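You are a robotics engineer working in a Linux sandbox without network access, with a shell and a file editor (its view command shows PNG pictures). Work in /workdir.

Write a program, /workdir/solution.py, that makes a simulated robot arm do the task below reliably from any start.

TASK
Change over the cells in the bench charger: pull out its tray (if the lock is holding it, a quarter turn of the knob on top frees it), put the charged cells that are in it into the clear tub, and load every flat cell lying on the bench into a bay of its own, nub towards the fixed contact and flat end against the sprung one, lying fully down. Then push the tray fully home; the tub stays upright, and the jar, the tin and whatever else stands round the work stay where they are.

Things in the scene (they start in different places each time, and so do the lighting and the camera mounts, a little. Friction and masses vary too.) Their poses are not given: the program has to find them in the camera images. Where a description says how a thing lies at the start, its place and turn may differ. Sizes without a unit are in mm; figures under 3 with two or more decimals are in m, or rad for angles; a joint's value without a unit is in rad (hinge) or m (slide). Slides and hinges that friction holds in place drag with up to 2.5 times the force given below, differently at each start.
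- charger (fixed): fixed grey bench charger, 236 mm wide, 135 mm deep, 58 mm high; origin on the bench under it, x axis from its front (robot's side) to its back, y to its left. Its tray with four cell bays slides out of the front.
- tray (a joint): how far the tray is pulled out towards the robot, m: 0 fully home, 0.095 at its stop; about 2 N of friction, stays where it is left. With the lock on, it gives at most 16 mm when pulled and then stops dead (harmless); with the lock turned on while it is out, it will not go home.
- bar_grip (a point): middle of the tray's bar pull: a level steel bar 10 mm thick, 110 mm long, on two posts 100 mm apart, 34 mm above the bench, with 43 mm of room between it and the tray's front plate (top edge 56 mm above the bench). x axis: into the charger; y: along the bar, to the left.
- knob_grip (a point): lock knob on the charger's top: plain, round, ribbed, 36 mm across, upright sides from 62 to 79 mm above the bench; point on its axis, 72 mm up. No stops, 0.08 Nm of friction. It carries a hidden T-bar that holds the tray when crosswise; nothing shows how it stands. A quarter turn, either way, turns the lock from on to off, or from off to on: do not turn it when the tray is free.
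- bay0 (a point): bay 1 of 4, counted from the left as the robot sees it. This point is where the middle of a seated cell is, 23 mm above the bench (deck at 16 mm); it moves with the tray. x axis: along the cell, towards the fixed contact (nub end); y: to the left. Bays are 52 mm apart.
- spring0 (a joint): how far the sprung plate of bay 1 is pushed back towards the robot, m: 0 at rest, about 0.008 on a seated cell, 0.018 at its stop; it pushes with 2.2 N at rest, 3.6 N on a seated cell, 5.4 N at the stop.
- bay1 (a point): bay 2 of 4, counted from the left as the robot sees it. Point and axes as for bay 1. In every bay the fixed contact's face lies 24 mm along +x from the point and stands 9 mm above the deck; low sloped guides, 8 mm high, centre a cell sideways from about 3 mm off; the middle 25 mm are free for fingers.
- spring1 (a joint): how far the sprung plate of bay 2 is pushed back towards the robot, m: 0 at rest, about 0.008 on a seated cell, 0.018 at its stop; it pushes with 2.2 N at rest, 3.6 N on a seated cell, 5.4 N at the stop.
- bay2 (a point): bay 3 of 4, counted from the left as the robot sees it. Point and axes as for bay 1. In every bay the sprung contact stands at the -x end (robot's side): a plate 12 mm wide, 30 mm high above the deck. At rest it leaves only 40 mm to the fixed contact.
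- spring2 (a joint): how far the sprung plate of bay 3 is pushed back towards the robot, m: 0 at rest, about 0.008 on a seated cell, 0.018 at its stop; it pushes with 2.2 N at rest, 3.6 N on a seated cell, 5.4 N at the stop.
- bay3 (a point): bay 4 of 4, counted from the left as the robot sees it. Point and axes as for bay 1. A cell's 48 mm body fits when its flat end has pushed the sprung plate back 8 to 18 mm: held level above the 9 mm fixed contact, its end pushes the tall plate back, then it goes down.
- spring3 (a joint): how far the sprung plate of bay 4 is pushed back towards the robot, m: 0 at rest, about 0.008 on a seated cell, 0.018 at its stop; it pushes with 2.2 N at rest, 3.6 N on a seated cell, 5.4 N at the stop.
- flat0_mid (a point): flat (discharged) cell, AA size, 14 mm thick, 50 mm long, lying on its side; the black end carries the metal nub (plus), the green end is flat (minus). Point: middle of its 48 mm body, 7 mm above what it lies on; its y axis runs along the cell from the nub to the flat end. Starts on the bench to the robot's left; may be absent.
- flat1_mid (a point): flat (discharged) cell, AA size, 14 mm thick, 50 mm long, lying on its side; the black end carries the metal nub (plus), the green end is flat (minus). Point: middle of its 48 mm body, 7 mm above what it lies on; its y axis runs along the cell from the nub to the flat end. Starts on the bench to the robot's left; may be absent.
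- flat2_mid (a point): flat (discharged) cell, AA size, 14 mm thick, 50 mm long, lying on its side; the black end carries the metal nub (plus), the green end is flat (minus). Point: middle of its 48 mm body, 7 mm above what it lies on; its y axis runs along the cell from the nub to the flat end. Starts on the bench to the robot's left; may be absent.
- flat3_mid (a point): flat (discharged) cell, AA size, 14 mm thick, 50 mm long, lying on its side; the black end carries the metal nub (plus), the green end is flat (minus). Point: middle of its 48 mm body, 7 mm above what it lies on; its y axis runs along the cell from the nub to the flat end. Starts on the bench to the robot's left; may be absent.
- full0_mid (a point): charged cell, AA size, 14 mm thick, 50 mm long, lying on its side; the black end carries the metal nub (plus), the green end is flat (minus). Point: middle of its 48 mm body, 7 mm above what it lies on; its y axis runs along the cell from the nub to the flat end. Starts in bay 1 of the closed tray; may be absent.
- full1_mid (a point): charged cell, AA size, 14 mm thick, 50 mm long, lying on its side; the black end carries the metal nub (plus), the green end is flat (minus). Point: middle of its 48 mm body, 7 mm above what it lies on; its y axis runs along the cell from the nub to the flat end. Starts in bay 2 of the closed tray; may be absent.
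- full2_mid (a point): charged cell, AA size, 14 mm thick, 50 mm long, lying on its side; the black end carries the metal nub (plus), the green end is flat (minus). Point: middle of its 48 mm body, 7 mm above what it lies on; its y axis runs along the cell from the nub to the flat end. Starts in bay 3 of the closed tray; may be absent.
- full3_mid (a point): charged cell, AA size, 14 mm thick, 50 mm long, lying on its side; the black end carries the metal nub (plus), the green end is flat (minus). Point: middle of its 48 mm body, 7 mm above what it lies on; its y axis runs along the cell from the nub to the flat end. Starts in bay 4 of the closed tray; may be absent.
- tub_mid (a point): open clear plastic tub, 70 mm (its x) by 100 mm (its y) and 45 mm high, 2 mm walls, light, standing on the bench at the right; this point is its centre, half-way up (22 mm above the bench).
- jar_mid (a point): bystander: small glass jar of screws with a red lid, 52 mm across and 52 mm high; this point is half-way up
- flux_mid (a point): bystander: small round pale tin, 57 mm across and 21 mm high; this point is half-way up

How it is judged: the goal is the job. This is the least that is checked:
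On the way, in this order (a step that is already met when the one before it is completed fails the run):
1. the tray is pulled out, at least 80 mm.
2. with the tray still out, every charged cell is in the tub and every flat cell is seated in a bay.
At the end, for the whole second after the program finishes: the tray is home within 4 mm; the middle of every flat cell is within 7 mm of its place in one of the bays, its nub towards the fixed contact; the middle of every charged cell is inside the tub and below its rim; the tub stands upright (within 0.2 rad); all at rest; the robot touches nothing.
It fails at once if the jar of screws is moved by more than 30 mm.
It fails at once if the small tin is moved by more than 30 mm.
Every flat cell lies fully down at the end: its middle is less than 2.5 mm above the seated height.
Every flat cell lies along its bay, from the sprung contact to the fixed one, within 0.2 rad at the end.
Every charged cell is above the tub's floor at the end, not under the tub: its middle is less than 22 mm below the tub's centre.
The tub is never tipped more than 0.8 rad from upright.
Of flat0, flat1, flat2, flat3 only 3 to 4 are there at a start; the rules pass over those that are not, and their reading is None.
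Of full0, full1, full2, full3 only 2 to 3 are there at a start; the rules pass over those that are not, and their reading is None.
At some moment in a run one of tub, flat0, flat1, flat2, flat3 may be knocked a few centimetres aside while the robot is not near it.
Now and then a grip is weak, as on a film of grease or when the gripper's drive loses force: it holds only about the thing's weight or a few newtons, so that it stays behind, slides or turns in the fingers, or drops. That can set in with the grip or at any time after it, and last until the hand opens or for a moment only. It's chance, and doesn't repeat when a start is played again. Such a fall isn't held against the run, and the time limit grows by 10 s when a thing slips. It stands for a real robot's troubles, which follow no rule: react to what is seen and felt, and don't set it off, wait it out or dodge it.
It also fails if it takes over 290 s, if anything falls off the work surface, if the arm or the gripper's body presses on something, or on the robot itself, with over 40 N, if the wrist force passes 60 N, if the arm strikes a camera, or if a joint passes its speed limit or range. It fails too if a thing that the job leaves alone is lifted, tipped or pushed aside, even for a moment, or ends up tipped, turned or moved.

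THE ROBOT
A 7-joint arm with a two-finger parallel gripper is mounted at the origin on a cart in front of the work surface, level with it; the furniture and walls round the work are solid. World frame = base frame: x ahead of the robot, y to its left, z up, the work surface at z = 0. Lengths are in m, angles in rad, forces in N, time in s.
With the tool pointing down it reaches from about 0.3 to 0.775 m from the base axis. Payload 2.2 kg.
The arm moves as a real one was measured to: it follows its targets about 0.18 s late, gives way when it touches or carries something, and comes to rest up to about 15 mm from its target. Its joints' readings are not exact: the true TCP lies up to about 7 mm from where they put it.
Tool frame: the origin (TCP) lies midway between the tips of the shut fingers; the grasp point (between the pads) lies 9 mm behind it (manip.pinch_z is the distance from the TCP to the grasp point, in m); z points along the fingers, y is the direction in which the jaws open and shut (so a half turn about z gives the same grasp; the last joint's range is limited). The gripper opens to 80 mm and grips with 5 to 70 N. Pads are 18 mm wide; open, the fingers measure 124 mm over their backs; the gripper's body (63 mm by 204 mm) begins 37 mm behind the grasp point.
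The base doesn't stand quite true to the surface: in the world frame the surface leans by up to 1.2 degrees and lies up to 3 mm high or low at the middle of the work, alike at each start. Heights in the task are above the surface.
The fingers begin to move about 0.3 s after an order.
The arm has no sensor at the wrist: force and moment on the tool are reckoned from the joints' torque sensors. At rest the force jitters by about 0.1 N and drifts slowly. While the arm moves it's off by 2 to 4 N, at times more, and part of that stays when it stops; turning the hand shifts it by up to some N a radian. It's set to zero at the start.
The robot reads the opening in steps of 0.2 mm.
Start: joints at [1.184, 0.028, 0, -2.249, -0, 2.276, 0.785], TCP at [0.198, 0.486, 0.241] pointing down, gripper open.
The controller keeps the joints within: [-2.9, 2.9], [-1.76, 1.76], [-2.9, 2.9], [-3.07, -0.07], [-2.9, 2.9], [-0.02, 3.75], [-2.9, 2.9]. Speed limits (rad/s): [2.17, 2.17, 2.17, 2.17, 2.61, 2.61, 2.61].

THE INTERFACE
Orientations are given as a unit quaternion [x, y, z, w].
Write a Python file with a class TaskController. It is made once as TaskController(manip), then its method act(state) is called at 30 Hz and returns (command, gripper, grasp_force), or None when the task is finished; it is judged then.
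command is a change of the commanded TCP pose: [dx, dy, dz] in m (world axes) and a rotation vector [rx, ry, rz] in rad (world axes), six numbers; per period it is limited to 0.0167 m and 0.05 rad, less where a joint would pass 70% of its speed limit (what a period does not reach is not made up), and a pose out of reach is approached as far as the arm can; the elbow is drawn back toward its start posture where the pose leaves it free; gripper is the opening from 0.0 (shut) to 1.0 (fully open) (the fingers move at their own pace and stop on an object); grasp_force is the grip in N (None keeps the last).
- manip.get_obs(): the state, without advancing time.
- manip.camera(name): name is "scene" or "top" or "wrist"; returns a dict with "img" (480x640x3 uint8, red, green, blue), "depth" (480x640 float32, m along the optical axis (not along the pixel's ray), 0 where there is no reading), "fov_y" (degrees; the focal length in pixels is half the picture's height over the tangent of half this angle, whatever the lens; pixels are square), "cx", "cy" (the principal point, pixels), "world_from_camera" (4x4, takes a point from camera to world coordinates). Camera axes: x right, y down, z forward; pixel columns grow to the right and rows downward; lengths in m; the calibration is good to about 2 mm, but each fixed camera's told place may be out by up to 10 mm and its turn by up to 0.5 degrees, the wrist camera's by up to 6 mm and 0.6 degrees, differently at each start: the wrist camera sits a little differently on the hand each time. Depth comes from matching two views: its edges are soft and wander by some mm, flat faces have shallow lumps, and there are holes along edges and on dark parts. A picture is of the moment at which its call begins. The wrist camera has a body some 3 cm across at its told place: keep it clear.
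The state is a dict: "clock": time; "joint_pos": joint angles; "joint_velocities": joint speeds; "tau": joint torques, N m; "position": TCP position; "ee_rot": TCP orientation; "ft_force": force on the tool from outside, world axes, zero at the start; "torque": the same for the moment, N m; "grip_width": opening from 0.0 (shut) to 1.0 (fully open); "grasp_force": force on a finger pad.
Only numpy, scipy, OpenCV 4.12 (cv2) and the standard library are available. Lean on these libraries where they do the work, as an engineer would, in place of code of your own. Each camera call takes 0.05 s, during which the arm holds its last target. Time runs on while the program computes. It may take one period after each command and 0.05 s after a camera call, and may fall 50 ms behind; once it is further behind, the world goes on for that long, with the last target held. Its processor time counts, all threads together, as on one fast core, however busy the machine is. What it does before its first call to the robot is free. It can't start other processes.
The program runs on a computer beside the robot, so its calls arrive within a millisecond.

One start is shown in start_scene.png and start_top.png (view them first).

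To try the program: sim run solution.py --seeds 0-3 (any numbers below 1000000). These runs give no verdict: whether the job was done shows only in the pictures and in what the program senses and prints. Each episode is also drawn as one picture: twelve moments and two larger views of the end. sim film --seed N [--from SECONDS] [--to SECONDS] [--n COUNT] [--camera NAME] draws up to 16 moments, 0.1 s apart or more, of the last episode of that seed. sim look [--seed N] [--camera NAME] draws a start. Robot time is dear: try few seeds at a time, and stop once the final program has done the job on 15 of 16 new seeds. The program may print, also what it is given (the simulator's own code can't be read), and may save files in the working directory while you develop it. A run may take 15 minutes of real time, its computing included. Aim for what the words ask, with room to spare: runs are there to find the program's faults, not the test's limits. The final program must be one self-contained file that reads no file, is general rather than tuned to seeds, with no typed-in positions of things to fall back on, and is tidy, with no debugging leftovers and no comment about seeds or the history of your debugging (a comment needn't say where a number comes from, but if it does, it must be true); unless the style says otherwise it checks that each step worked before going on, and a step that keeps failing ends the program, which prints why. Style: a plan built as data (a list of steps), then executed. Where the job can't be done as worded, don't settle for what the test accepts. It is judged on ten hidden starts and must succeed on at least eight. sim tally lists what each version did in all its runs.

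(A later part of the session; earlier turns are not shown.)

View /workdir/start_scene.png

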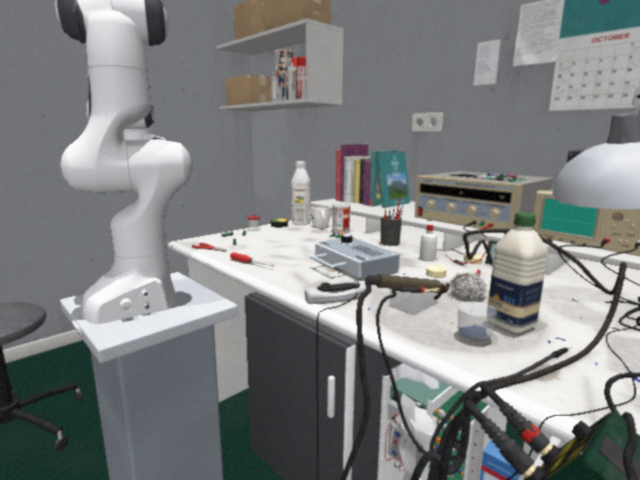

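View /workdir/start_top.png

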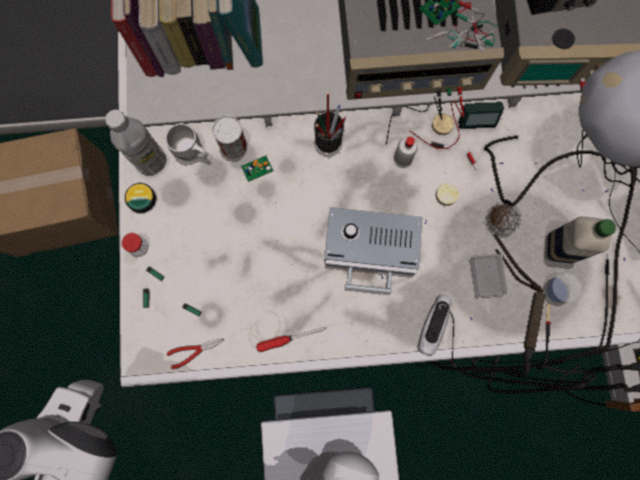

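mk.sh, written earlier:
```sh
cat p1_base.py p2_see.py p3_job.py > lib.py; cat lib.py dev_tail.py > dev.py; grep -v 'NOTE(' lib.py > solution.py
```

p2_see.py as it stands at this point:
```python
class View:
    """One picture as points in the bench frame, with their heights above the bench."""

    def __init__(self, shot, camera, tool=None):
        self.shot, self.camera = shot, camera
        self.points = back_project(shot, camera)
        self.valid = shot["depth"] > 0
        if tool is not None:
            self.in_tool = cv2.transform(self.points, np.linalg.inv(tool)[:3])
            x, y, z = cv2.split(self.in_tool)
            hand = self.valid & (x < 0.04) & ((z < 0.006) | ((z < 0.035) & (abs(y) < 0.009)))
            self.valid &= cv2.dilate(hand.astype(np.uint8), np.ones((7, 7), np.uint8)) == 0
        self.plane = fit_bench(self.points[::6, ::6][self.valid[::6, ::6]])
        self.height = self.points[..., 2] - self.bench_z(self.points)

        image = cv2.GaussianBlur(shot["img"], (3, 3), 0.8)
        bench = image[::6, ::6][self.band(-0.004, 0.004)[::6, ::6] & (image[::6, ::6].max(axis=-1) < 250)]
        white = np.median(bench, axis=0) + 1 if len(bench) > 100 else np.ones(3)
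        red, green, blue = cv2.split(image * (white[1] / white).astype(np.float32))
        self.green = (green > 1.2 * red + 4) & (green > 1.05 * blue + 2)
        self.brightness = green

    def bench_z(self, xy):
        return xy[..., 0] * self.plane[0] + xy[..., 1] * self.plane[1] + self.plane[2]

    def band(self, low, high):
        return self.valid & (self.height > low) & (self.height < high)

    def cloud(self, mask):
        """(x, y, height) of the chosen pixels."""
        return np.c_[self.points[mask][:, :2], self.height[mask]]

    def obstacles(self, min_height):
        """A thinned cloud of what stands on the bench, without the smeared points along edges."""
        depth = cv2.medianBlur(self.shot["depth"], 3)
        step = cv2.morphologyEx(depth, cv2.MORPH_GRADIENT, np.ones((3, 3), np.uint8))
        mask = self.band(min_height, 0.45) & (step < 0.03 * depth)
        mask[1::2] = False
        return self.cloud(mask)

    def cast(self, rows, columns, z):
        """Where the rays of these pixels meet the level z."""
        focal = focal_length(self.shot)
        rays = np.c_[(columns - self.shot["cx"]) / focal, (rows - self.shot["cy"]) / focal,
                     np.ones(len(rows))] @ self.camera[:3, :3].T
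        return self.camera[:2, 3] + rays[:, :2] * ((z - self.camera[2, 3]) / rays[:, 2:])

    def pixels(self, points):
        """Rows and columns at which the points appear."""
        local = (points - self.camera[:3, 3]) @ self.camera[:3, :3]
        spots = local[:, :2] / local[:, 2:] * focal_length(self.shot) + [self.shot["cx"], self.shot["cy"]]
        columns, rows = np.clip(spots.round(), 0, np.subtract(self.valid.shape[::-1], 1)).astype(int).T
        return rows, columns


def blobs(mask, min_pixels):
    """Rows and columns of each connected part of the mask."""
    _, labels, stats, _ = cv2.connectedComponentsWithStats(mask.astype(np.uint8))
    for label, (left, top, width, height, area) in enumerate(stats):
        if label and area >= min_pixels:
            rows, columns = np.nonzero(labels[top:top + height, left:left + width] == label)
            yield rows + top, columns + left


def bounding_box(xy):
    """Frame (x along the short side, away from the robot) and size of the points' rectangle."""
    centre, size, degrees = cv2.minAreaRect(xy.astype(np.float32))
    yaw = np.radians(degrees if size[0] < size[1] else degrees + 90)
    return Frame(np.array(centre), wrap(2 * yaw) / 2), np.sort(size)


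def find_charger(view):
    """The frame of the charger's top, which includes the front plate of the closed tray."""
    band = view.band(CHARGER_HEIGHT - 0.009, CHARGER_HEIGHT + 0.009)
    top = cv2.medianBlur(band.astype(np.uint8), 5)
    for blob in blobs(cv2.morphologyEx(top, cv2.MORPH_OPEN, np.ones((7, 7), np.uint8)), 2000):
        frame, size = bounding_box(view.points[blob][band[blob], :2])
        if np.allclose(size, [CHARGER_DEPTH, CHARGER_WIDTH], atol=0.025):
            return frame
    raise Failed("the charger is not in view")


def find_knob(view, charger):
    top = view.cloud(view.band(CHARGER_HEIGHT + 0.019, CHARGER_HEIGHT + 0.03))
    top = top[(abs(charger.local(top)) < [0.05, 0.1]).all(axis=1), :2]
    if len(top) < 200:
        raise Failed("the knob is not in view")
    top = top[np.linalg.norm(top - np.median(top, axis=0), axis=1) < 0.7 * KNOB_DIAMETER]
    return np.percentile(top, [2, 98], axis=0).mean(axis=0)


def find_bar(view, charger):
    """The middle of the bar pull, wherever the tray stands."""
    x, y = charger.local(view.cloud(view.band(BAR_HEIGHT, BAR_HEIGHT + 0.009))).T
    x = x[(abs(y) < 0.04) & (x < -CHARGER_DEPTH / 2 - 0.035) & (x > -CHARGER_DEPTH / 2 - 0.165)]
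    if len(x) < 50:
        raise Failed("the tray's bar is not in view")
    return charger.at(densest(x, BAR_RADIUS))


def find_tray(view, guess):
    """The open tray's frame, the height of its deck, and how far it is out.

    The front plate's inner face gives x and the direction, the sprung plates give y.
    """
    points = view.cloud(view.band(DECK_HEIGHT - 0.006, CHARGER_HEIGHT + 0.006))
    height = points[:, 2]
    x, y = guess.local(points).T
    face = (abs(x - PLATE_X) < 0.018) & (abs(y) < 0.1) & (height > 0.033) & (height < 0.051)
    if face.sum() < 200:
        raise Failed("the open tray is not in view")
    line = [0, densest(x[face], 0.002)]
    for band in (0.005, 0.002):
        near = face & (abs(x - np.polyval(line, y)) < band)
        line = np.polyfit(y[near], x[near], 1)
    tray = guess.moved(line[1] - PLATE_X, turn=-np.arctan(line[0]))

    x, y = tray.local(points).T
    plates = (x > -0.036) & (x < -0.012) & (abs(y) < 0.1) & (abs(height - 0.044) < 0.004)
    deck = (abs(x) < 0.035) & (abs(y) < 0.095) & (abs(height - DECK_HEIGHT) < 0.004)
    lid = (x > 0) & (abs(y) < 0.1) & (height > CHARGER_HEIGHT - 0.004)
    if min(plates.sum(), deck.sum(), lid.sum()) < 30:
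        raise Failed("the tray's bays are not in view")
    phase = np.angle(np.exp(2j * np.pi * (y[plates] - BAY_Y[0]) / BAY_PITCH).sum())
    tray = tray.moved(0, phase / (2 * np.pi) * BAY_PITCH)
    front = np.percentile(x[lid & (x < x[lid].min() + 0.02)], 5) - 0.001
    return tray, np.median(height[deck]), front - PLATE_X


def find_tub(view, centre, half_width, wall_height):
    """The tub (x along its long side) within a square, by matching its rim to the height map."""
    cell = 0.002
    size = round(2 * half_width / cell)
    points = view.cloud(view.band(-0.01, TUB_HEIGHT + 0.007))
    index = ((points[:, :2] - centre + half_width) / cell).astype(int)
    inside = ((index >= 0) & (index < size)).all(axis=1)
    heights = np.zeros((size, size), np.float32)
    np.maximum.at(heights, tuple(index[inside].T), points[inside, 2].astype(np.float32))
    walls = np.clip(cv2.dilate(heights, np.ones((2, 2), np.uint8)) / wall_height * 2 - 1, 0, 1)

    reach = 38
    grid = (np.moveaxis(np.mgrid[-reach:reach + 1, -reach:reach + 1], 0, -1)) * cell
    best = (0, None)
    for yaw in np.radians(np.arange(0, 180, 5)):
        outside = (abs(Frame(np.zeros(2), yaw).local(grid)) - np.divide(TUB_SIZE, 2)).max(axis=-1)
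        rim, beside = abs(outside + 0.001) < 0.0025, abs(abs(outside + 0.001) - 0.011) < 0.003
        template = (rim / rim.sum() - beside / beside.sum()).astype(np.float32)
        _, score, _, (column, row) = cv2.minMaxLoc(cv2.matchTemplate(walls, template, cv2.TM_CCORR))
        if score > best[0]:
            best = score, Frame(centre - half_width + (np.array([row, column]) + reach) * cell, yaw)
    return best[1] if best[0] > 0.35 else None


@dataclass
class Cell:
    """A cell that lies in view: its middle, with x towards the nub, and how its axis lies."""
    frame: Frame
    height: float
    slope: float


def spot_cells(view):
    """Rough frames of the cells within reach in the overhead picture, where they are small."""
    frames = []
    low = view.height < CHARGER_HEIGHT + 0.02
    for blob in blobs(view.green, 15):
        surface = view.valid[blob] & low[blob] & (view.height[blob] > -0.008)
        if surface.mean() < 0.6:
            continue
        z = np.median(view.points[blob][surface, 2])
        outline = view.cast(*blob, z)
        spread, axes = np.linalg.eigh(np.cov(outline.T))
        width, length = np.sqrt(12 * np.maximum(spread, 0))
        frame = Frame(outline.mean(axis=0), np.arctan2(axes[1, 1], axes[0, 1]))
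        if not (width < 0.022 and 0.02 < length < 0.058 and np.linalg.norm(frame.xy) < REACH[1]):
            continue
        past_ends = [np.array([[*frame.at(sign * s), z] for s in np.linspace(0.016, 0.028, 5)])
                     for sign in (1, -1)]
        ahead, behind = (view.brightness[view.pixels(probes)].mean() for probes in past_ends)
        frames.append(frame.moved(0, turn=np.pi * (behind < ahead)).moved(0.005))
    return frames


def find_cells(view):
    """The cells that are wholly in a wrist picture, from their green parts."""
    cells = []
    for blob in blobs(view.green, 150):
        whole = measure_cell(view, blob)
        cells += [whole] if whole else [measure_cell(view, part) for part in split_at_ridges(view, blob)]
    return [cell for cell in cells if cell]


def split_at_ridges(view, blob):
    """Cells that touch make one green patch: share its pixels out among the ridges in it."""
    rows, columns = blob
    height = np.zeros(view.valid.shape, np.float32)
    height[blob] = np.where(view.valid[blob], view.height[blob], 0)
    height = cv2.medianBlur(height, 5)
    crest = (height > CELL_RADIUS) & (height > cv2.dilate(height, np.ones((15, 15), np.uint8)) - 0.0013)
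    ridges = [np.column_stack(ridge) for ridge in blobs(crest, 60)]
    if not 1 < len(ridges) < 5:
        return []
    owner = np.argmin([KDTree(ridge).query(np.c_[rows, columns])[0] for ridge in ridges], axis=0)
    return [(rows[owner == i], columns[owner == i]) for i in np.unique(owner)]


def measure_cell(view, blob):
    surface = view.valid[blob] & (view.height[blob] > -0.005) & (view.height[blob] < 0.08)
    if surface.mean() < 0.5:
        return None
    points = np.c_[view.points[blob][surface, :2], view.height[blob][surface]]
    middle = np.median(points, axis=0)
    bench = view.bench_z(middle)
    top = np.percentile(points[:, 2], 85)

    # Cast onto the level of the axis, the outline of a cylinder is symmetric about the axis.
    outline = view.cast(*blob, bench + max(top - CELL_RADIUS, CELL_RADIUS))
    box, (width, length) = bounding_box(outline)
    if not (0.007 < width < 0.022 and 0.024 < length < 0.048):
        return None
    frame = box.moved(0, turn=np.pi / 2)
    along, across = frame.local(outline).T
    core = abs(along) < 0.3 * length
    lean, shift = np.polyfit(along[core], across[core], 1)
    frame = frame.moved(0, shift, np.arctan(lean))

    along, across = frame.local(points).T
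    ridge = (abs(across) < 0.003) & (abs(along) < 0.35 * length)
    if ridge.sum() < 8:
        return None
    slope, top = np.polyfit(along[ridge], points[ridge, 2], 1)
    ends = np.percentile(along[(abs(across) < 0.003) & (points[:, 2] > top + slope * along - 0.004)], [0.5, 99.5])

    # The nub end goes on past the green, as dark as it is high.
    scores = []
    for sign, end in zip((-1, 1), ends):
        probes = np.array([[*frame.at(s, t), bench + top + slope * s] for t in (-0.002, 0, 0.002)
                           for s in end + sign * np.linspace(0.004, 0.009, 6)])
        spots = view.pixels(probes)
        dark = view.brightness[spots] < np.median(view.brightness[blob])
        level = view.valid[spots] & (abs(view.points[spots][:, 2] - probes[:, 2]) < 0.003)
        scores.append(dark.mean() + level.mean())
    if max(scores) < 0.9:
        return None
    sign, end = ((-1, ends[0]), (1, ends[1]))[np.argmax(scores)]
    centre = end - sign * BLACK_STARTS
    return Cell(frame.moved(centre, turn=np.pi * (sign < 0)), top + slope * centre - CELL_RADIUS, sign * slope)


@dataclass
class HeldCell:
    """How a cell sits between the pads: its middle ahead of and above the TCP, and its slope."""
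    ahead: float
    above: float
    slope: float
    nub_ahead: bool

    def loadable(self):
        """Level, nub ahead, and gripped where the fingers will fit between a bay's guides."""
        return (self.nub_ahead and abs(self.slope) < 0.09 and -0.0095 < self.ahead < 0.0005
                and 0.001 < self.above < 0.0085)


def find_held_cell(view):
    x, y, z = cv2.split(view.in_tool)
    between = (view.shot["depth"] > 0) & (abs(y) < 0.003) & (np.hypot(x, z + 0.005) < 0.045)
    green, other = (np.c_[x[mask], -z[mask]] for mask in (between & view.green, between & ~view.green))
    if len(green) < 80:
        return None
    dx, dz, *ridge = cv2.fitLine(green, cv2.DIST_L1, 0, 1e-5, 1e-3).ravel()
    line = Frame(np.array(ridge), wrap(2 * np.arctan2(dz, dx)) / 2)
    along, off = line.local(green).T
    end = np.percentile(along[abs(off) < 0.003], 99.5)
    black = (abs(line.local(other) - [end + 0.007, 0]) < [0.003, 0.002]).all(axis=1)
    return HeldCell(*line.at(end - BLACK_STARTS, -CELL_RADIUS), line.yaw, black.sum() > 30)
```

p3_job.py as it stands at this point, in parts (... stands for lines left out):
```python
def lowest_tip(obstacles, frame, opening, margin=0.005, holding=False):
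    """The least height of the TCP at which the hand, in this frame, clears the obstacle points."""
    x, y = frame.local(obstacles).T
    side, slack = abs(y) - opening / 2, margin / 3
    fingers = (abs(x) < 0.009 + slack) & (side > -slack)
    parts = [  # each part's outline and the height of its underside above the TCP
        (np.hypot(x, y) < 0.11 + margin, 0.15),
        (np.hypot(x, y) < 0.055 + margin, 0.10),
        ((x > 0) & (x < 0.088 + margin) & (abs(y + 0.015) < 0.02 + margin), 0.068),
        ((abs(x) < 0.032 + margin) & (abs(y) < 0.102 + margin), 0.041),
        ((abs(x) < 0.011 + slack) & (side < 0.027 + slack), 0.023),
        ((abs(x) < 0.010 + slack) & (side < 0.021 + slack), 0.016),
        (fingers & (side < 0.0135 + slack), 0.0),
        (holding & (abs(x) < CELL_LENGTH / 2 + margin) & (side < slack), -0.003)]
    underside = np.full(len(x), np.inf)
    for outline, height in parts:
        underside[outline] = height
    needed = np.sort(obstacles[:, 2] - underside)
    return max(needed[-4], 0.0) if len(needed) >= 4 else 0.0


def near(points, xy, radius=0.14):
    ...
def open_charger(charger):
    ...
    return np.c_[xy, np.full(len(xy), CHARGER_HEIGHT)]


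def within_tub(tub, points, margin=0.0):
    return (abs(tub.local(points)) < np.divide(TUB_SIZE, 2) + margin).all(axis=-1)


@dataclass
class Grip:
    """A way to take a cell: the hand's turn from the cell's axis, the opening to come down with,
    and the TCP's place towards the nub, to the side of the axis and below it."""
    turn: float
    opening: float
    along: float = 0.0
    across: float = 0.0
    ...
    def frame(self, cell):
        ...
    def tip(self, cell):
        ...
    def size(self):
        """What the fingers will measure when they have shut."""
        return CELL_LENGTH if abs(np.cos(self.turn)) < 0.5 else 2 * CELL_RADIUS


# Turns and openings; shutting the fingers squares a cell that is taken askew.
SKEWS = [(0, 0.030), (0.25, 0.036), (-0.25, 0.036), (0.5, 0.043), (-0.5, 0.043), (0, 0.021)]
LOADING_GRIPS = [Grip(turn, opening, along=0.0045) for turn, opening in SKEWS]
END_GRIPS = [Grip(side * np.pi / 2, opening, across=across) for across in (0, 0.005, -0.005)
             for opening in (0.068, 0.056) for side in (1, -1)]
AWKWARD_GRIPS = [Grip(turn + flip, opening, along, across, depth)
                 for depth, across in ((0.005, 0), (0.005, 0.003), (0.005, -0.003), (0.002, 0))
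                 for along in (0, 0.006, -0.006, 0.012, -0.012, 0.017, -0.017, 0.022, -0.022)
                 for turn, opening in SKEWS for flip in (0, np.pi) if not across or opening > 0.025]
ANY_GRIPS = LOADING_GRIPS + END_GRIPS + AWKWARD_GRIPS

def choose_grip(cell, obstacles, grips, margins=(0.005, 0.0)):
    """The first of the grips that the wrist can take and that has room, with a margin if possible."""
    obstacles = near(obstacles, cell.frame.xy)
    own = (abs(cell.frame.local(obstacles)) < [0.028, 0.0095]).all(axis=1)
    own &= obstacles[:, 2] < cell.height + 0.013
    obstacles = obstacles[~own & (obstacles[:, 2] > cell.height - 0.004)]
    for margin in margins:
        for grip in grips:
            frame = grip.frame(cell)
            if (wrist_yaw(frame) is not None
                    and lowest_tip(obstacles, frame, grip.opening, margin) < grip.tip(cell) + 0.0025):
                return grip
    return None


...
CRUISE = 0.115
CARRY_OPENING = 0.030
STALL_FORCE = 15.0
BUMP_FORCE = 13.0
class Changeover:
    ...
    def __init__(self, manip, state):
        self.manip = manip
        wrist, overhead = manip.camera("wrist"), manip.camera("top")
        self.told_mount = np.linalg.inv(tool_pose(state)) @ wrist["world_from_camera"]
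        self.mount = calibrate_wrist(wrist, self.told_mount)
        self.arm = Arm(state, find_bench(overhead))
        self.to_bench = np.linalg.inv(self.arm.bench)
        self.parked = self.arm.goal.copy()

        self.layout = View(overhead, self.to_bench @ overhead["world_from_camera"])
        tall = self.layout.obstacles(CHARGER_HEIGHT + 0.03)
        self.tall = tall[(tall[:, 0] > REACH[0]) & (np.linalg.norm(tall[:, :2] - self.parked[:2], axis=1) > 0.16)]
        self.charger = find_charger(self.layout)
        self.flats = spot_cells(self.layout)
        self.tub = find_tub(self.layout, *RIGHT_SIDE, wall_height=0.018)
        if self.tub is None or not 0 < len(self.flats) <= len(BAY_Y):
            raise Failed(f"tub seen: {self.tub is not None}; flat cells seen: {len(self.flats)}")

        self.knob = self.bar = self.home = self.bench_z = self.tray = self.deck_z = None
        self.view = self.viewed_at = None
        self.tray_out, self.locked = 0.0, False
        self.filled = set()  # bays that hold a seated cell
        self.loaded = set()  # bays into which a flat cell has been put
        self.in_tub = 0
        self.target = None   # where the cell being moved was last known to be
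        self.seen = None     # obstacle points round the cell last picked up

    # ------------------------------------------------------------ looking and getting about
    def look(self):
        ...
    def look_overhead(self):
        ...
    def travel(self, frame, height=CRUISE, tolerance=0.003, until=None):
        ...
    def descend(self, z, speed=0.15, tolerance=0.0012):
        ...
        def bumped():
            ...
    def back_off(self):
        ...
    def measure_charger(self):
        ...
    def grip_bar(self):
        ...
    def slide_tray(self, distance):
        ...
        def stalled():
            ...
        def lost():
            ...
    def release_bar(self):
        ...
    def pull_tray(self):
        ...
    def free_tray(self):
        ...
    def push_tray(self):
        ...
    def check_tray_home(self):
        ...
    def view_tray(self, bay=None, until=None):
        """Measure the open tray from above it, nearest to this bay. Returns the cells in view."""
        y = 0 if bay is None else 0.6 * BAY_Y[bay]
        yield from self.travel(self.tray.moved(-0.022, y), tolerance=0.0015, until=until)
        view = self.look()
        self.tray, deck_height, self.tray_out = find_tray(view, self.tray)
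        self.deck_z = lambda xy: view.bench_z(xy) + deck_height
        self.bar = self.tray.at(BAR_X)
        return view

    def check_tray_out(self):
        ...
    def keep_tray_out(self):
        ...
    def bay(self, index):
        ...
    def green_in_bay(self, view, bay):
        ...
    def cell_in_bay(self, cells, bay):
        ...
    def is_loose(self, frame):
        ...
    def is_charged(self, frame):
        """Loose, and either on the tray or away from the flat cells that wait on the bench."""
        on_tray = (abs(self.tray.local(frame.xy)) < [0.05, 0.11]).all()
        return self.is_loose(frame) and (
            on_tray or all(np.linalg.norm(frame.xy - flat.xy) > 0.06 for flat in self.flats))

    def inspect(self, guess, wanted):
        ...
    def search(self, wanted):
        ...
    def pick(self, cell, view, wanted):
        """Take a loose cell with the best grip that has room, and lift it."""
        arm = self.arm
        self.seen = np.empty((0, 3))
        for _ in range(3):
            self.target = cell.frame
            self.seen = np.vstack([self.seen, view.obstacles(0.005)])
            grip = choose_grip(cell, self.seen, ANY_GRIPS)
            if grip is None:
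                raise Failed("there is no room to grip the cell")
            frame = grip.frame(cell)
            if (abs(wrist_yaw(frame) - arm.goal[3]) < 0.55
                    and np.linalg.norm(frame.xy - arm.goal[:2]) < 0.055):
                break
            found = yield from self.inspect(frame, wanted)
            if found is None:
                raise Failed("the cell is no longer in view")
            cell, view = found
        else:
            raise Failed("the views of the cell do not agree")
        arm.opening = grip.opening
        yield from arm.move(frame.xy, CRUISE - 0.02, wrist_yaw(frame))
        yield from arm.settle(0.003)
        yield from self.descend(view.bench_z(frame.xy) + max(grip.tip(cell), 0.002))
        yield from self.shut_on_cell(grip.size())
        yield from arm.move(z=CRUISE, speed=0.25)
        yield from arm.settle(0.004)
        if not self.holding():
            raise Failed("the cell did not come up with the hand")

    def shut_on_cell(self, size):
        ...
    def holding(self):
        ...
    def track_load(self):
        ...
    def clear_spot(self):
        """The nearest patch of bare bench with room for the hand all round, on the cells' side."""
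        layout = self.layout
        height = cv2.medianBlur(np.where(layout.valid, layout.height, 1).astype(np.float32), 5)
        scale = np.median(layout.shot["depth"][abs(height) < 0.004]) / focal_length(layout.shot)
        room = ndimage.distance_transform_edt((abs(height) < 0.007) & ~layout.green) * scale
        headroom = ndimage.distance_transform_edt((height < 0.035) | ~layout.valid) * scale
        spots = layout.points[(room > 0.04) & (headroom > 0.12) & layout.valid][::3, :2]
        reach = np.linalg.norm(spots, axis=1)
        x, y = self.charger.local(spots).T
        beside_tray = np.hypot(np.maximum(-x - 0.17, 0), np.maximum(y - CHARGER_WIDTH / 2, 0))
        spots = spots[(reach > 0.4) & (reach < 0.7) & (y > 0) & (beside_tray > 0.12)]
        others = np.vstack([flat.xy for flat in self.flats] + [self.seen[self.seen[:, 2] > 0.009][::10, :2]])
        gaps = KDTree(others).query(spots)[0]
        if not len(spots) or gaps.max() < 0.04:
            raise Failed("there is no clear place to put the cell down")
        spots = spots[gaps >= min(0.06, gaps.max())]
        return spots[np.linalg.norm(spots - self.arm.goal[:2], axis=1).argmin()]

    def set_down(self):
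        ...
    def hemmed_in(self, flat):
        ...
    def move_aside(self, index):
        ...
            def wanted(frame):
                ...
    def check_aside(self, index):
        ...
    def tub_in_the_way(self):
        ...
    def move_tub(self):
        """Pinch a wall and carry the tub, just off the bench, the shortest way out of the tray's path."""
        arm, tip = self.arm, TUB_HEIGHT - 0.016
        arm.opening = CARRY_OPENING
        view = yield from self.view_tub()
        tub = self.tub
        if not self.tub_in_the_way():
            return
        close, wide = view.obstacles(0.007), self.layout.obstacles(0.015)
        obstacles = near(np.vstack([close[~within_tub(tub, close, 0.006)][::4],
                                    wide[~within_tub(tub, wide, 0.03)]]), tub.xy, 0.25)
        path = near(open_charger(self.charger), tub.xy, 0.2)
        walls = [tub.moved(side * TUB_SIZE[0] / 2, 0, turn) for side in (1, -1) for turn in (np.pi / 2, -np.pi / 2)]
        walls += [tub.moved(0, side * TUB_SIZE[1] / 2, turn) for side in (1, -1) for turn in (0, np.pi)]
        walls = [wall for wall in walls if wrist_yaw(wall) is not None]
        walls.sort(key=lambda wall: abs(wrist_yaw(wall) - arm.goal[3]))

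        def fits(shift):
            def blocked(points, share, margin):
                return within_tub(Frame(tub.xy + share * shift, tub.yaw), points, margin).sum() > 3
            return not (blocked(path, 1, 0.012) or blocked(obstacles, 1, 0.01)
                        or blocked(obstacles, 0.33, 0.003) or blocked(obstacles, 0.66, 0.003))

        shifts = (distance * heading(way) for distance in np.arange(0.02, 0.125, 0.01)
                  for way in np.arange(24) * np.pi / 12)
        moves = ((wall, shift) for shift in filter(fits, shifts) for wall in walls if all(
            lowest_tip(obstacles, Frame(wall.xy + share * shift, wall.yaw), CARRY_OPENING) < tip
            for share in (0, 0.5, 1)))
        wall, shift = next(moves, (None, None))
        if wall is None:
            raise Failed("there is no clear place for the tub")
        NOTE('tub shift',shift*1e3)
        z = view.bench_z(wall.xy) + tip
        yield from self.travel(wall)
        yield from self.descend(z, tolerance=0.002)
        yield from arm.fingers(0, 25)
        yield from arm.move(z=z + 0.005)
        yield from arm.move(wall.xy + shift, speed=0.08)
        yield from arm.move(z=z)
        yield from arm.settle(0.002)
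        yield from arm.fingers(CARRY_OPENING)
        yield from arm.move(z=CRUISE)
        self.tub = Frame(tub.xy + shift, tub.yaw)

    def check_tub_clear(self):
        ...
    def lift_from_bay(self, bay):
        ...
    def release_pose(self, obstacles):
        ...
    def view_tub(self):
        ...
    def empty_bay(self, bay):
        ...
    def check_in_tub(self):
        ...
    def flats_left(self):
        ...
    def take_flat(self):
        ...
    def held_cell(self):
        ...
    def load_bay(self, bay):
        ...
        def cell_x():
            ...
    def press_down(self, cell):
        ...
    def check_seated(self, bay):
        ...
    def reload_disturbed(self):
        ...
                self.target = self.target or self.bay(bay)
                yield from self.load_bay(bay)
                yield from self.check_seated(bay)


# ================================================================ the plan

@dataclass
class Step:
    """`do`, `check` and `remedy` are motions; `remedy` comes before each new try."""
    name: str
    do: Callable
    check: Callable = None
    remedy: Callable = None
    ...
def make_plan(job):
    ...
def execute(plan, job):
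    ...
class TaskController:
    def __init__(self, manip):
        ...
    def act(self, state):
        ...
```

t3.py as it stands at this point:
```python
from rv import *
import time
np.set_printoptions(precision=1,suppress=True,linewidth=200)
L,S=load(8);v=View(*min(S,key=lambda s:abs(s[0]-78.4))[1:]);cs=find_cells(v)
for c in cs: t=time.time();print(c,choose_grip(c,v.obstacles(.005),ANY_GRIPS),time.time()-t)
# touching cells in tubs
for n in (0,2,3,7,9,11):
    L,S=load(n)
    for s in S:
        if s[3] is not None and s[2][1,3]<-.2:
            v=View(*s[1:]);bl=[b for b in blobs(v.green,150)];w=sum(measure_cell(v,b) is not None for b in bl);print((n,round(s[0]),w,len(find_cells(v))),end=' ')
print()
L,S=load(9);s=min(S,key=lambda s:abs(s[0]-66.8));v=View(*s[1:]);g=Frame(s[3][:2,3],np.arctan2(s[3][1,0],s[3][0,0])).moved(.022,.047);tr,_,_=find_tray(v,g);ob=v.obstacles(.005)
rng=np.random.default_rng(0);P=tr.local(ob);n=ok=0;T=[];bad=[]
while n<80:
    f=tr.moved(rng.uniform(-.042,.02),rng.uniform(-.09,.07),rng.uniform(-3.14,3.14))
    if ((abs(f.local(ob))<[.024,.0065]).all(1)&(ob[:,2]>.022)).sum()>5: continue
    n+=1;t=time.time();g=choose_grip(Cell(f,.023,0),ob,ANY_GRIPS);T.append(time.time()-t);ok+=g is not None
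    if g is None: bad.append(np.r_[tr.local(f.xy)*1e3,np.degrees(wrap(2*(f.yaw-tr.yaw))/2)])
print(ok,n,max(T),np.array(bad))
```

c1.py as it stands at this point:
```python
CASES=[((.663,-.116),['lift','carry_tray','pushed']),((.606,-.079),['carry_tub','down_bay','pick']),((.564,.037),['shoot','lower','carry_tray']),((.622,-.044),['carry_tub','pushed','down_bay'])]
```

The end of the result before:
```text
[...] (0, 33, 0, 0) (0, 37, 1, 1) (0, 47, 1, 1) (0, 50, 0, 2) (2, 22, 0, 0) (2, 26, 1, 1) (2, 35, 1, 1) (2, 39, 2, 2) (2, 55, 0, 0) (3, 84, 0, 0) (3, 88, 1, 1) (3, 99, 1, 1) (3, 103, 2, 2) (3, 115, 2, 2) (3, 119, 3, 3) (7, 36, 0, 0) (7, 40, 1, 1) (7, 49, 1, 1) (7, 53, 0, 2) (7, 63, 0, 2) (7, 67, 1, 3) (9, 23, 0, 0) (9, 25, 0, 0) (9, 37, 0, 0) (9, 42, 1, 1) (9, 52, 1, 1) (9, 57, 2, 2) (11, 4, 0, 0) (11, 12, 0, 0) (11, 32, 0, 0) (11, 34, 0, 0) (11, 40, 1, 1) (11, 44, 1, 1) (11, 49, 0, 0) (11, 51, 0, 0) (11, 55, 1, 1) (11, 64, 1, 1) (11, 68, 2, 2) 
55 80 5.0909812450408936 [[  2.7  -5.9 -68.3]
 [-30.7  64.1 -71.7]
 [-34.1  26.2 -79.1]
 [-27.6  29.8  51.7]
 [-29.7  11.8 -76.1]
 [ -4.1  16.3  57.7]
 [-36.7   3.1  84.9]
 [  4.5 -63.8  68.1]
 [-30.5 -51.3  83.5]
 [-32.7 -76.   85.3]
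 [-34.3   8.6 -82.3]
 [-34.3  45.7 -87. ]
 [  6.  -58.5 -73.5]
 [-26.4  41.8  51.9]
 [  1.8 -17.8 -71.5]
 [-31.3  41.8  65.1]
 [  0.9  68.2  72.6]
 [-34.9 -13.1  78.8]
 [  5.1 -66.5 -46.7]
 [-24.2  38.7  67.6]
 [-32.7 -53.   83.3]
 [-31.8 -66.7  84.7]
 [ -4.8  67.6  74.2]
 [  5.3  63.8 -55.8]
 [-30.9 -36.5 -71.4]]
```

```bash
cd /workdir; python3 - <<'E'
def rep(a,b,n=1):
    global s
    assert s.count(a)>=1,a
    s=s.replace(a,b)
s=open('p2_see.py').read()
rep('''        mask = self.band(min_height, 0.45) & (step < 0.03 * depth)
        mask[1::2] = False
        return self.cloud(mask)
''','''        points = self.cloud(self.band(min_height, 0.45) & (step < 0.018 * depth))
        points = points[np.argsort(-points[:, 2])]
        squares = np.floor(points[:, :2] / 0.002).astype(np.int64)
        return points[np.unique(squares[:, 0] * 10 ** 6 + squares[:, 1], return_index=True)[1]]
''')
rep('''"""A thinned cloud of what stands on the bench, without the smeared points along edges."""''','''"""The highest point in each 2 mm square, leaving out the smeared points along edges."""''')
open('p2_see.py','w').write(s)
s=open('p3_job.py').read()
rep('''END_GRIPS = [Grip(side * np.pi / 2, opening, across=across) for across in (0, 0.005, -0.005)
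             for opening in (0.068, 0.056) for side in (1, -1)]''','''END_GRIPS = [Grip(side * np.pi / 2 + skew, opening, across=across)
             for skew in (0, 0.15, -0.15, 0.3, -0.3) for across in (0, 0.003, -0.003, 0.006, -0.006)
             for opening in (0.068, 0.056) for side in (1, -1)]''')
rep('''    obstacles = obstacles[~own & (obstacles[:, 2] > cell.height - 0.004)]
''','''    # Low things only matter within the fingers' reach; tall ones need fewer points further off.
    close = np.linalg.norm(obstacles[:, :2] - cell.frame.xy, axis=1) < 0.065
    obstacles = np.vstack([obstacles[close & ~own & (obstacles[:, 2] > cell.height - 0.003)],
                           obstacles[~close & (obstacles[:, 2] > cell.height + 0.035)][::2]])
''')
rep('''    needed = np.sort(obstacles[:, 2] - underside)
    return max(needed[-4], 0.0) if len(needed) >= 4 else 0.0''','''    needed = np.r_[obstacles[:, 2] - underside, np.zeros(3)]
    return np.partition(needed, -3)[-3]  # two stray points do not count''')
rep("        (np.hypot(x, y) < 0.11 + margin, 0.15),\n        (np.hypot(x, y) < 0.055 + margin, 0.10),","        (radius < 0.11 + margin, 0.15),\n        (radius < 0.055 + margin, 0.10),")
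rep("    side, slack = abs(y) - opening / 2, margin / 3","    radius, side, slack = np.sqrt(x * x + y * y), abs(y) - opening / 2, margin / 3")
rep("[~within_tub(tub, close, 0.006)][::4]","[~within_tub(tub, close, 0.006)]")
rep("0.009][::10, :2]","0.009, :2]")
open('p3_job.py','w').write(s)
s=open('t3.py').read();a=s.index('# touching');b=s.index('L,S=load(9)');s=s[:a]+s[b:]+'''
im=np.zeros((560,1200,3),'u1');l=tr.local(ob)*1e3
for (x,y),h in zip(l,ob[:,2]):
    if h>.0205: cv2.circle(im,(int(600-y*5),int(250-x*5)),4,[int(c) for c in cv2.applyColorMap(np.uint8([[min(h/.06,1)*255]]),cv2.COLORMAP_TURBO)[0,0]],-1)
cv2.imwrite('a.png',im)
''';s=s.replace(".sum()>5",".sum()>1");open('t3.py','w').write(s)
E
sh mk.sh; OMP_NUM_THREADS=1 python3 t3.py
```

View /workdir/a.png

```text
Cell(frame=Frame(xy=array([ 0.5, -0.1]), yaw=np.float64(0.5201868448022566)), height=np.float64(0.022909749886913557), slope=np.float64(-0.009343213394354743)) Grip(turn=-0.5, opening=0.043, along=0.022, across=-0.003, depth=0.005) 0.27678751945495605
Cell(frame=Frame(xy=array([ 0.5, -0.3]), yaw=np.float64(6.173655327430917)), height=np.float64(0.008661271049612212), slope=np.float64(-0.008343159410966819)) None 0.28211402893066406
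Cell(frame=Frame(xy=array([ 0.5, -0.3]), yaw=np.float64(0.2101933643734794)), height=np.float64(0.00891694029770105), slope=np.float64(0.016299412499485272)) None 0.2825798988342285
75 80 0.3670156002044678 [[-36.8  43.2 -76.7]
 [-27.6  29.8  51.7]
 [-26.4  41.8  51.9]
 [-31.3  41.8  65.1]
 [-34.9 -13.1  78.8]]
```

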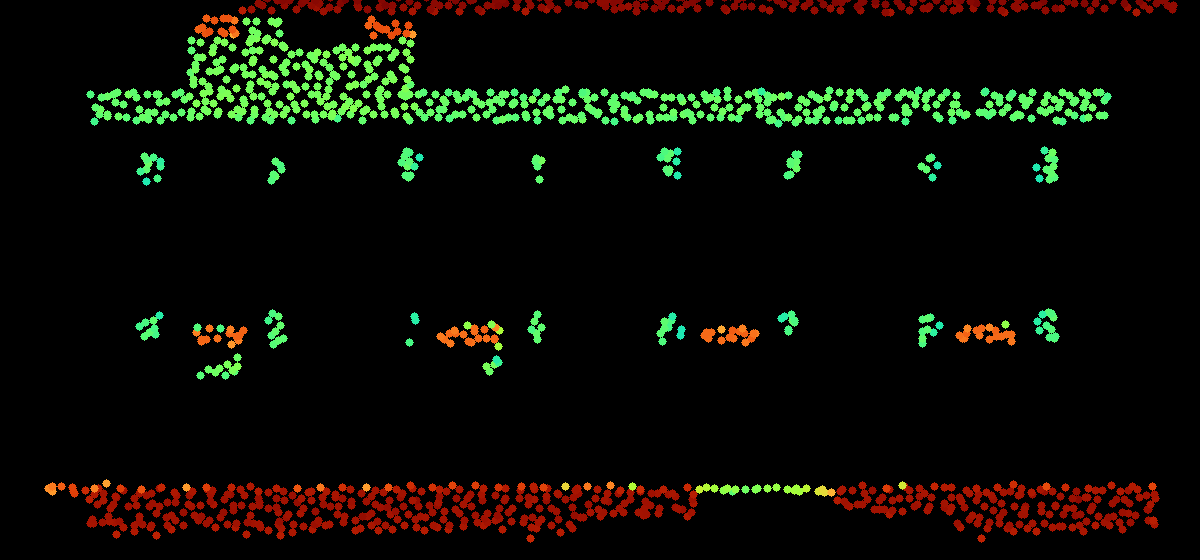

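```bash
cd /workdir; python3 - <<'E'
def rep(a,b,n=1):
    global s
    assert s.count(a)>=1,a
    s=s.replace(a,b)
s=open('p3_job.py').read()
rep("grip = choose_grip(cell, self.seen, ANY_GRIPS)","grip = choose_grip(cell, self.seen, [grip for grip in ANY_GRIPS if grip not in self.missed])")
rep('''        arm.opening = grip.opening
''','''        arm.opening = grip.opening
        self.missed.add(grip)
''')
rep('''        yield from self.shut_on_cell(grip.size())
''','''        yield from self.shut_on_cell(grip.size())
        self.missed.clear()
''')
rep("@dataclass\nclass Grip","@dataclass(frozen=True)\nclass Grip")
rep("round the cell last picked up\n","round the cell last picked up\n        self.missed = set()  # grips that have not closed on that cell\n")
rep("flat.xy) > 0.06 for flat","flat.xy) > 0.08 for flat")
rep('''        """Measure the open tray from above it, nearest to this bay. Returns the cells in view."""''','''        """Measure the open tray from above it, on this bay's side. Returns the view."""''')
open('p3_job.py','w').write(s)
E
cat > c1.py <<'E'
CASES=[((.663,-.116),['lift','carry_tray','carry_tray']),((.622,-.044),['shoot','lower','carry_tray']),((.564,.037),['carry_tub','carry_tray','down_bay'])]
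E
sh mk.sh; cat dev.py inj_tail.py c1.py > inj.py; sim run inj.py --seeds 6,2,3 | grep -v -e ' 0.0 choose'
```

```text
seed 6: ran (209.73 s, 0.57 s of it while the program computed)
  peaks (forces smoothed over 0.04 s; joint_speed as a share of its limit): {'wrist_N': 21.29, 'joint_speed': 0.61}
  printed:
    ['lift', 'carry_tray', 'carry_tray']
      3.1 s  done: measure the charger
          4.6 tub shift [ 15.53 -57.96]
     12.3 s  done: move the tub clear of the tray
     23.0 s  done: pull the tray out
          29.0 INJECT lift
     30.1 s  move the charged cell from bay 4 to the tub, try 1: the cell did not come out of its bay
          31.6 choose_grip Grip(turn=0, opening=0.03, along=0.0045, across=0.0, depth=0.005)
          37.0 release 0.036 [0. 0.] -0.524
          40.6 tub green 0.808
     40.6 s  done: move the charged cell from bay 4 to the tub
          49.6 release 0.037 [0.01 0.  ] -0.524
          53.5 tub green 1.594
     53.5 s  done: move the charged cell from bay 1 to the tub
          55.8 choose_grip Grip(turn=0, opening=0.03, along=0.0045, across=0.0, depth=0.005)
          60.3 find_held_cell -5.9 3.9 0.014 True
          60.3 INJECT carry_tray
          62.4 find_held_cell None
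     62.4 s  load a flat cell into bay 4, try 1: the cell has left the fingers
          64.0 choose_grip Grip(turn=1.4207963267948966, opening=0.068, along=0.0, across=0.003, depth=0.005)
          68.3 choose_grip Grip(turn=1.4207963267948966, opening=0.068, along=0.0, across=0.006, depth=0.005)
          77.7 choose_grip Grip(turn=0, opening=0.03, along=0.0045, across=0.0, depth=0.005)
          79.8 choose_grip Grip(turn=0, opening=0.03, along=0.0045, across=0.0, depth=0.005)
          84.3 find_held_cell -1.9 4.0 0.003 True
          87.0 find_held_cell -1.9 3.9 -0.002 True
          91.3 find_held_cell -0.1 3.1 0.014 True
          91.3 cell_x -1.352
     92.2 s  load a flat cell into bay 4, try 2: the sprung plate is not pushed back far enough
          93.4 find_held_cell -0.2 3.1 0.013 True
          95.0 find_held_cell -0.1 3.1 0.017 True
          98.8 find_held_cell -0.0 3.1 0.014 True
          98.8 cell_x -2.932
          102.6 seated [ 0.78 -0.18] 0.099 0.011
    102.6 s  done: load a flat cell into bay 4
          105.1 choose_grip Grip(turn=0.5, opening=0.043, along=0.0045, across=0.0, depth=0.005)
          110.3 find_held_cell -5.0 3.8 0.014 True
          110.3 INJECT carry_tray
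          112.6 find_held_cell None
    112.6 s  load a flat cell into bay 3, try 1: the cell has left the fingers
          122.5 choose_grip Grip(turn=1.4207963267948966, opening=0.068, along=0.0, across=0, depth=0.005)
          128.8 choose_grip Grip(turn=1.4207963267948966, opening=0.068, along=0.0, across=0, depth=0.005)
          137.8 choose_grip Grip(turn=0, opening=0.03, along=0.0045, across=0.0, depth=0.005)
          144.2 choose_grip Grip(turn=0, opening=0.03, along=0.0045, across=0.0, depth=0.005)
          148.5 find_held_cell -2.4 5.4 -0.019 True
          153.5 find_held_cell -2.5 5.4 -0.020 True
          157.5 find_held_cell -2.5 5.5 -0.019 True
          157.5 cell_x -3.159
          161.3 seated [ 0.92 -0.4 ] 0.745 -0.006
    161.3 s  done: load a flat cell into bay 3
          164.0 choose_grip Grip(turn=0, opening=0.03, along=0.0045, across=0.0, depth=0.005)
          168.4 find_held_cell -1.9 5.0 0.010 True
          171.7 find_held_cell -1.9 5.0 0.014 True
          175.6 find_held_cell -1.9 5.0 0.011 True
          175.6 cell_x -3.213
          179.2 seated [ 0.4  -0.91] 0.137 0.014
    179.2 s  done: load a flat cell into bay 2
          181.6 choose_grip Grip(turn=0.25, opening=0.036, along=0.0045, across=0.0, depth=0.005)
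          186.2 find_held_cell -5.7 4.3 0.001 True
          188.6 find_held_cell -5.7 4.3 -0.002 True
          192.6 find_held_cell -5.8 4.3 -0.000 True
          192.6 cell_x -3.272
          196.4 seated [ 0.36 -1.74] 0.406 0.006
    196.4 s  done: load a flat cell into bay 1
    197.3 s  done: look over the loaded bays
    207.9 s  done: push the tray home
    d/r014_264.pkl out 1.0
seed 2: ran (136.68 s, 0.27 s of it while the program computed)
  peaks (forces smoothed over 0.04 s; joint_speed as a share of its limit): {'wrist_N': 21.84, 'joint_speed': 0.57}
  printed:
    ['shoot', 'lower', 'carry_tray']
      2.9 s  done: measure the charger
     11.5 s  pull the tray out, try 1: the lock holds the tray
     32.1 s  done: pull the tray out
          37.3 INJECT shoot
     38.8 s  move the charged cell from bay 3 to the tub, try 1: the cell did not come out of its bay
          40.2 choose_grip Grip(turn=0, opening=0.03, along=0.0045, across=0.0, depth=0.005)
     44.5 s  move the charged cell from bay 3 to the tub, try 2: the cell did not come up with the hand
          45.7 choose_grip Grip(turn=0, opening=0.03, along=0.0045, across=0.0, depth=0.005)
     49.8 s  move the charged cell from bay 3 to the tub, try 3: the cell did not come up with the hand
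          51.0 choose_grip Grip(turn=0, opening=0.03, along=0.0045, across=0.0, depth=0.005)
          57.0 release 0.036 [0. 0.] -2.094
          60.8 tub green 0.791
     60.8 s  done: move the charged cell from bay 3 to the tub
          70.1 release 0.036 [0.02 0.  ] -2.094
          74.0 tub green 1.594
     74.0 s  done: move the charged cell from bay 2 to the tub
          76.5 choose_grip Grip(turn=0, opening=0.03, along=0.0045, across=0.0, depth=0.005)
          81.0 find_held_cell -5.8 4.8 0.012 True
          83.1 find_held_cell -5.6 4.8 0.009 True
          87.2 find_held_cell -5.8 4.8 0.012 True
          87.2 cell_x -3.196
          91.0 seated [ 0.99 -0.08] 0.001 -0.001
     91.0 s  done: load a flat cell into bay 4
          92.9 choose_grip Grip(turn=0, opening=0.03, along=0.0045, across=0.0, depth=0.005)
          97.6 find_held_cell -6.9 4.0 0.013 True
          99.2 find_held_cell -6.7 4.1 0.014 True
          102.8 find_held_cell -6.6 4.1 0.019 True
          102.8 cell_x -2.896
          106.8 seated [1.08 0.52] 0.113 0.006
    106.8 s  done: load a flat cell into bay 3
          108.7 choose_grip Grip(turn=0, opening=0.03, along=0.0045, across=0.0, depth=0.005)
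          113.8 find_held_cell -6.8 4.8 0.013 True
          115.7 find_held_cell -6.6 4.9 0.014 True
          119.9 find_held_cell -6.8 4.8 0.019 True
          119.9 cell_x -3.295
          123.5 seated [ 0.82 -0.06] -0.082 -0.003
    123.5 s  done: load a flat cell into bay 2
    124.5 s  done: look over the loaded bays
    135.1 s  done: push the tray home
    d/r013_268.pkl out -0.5
seed 3: ran (138.13 s, 0.2 s of it while the program computed)
  peaks (forces smoothed over 0.04 s; joint_speed as a share of its limit): {'wrist_N': 16.72, 'joint_speed': 0.62}
  printed:
    ['shoot', 'lower', 'carry_tray']
      2.9 s  done: measure the charger
     14.2 s  done: pull the tray out
          19.4 INJECT shoot
     20.7 s  move the charged cell from bay 2 to the tub, try 1: the cell did not come out of its bay
          22.2 choose_grip Grip(turn=0, opening=0.03, along=0.0045, across=0.0, depth=0.005)
          28.6 release 0.036 [0. 0.] -0.524
          32.2 tub green 0.806
     32.2 s  done: move the charged cell from bay 2 to the tub
          42.0 release 0.036 [0. 0.] -0.524
          45.7 tub green 1.666
     45.7 s  done: move the charged cell from bay 1 to the tub
          48.5 choose_grip Grip(turn=0, opening=0.03, along=0.0045, across=0.0, depth=0.005)
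          52.9 find_held_cell -6.0 4.2 0.016 True
          55.2 find_held_cell -5.9 4.2 0.011 True
          59.1 find_held_cell -5.8 4.2 0.018 True
          59.1 cell_x -3.057
          62.9 seated [0.61 0.11] 0.11 -0.012
     62.9 s  done: load a flat cell into bay 4
          65.0 choose_grip Grip(turn=0.25, opening=0.036, along=0.0045, across=0.0, depth=0.005)
          69.8 find_held_cell -5.1 4.9 0.016 True
          72.0 find_held_cell -5.0 4.9 0.017 True
          75.9 find_held_cell -4.8 4.9 0.020 True
          75.9 cell_x -2.861
          79.6 seated [ 0.9  -0.02] 0.069 -0.004
     79.6 s  done: load a flat cell into bay 3
     90.2 s  load a flat cell into bay 2, try 1: the flat cell is not to be found
    103.0 s  load a flat cell into bay 2, try 2: the flat cell is not to be found
    111.5 s  load a flat cell into bay 2, try 3: the flat cell is not to be found
    123.4 s  load a flat cell into bay 2, try 4: the flat cell is not to be found
    136.2 s  load a flat cell into bay 2, try 5: the flat cell is not to be found
    giving up: 'load a flat cell into bay 2' failed 5 times
    d/r012_267.pkl out 95.3
seed 2 drawn, picture: /workdir/pics/film_61_2.png
seed 3 drawn, picture: /workdir/pics/film_61_3.png
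seed 6 drawn, picture: /workdir/pics/film_61_6.png
3 run
```

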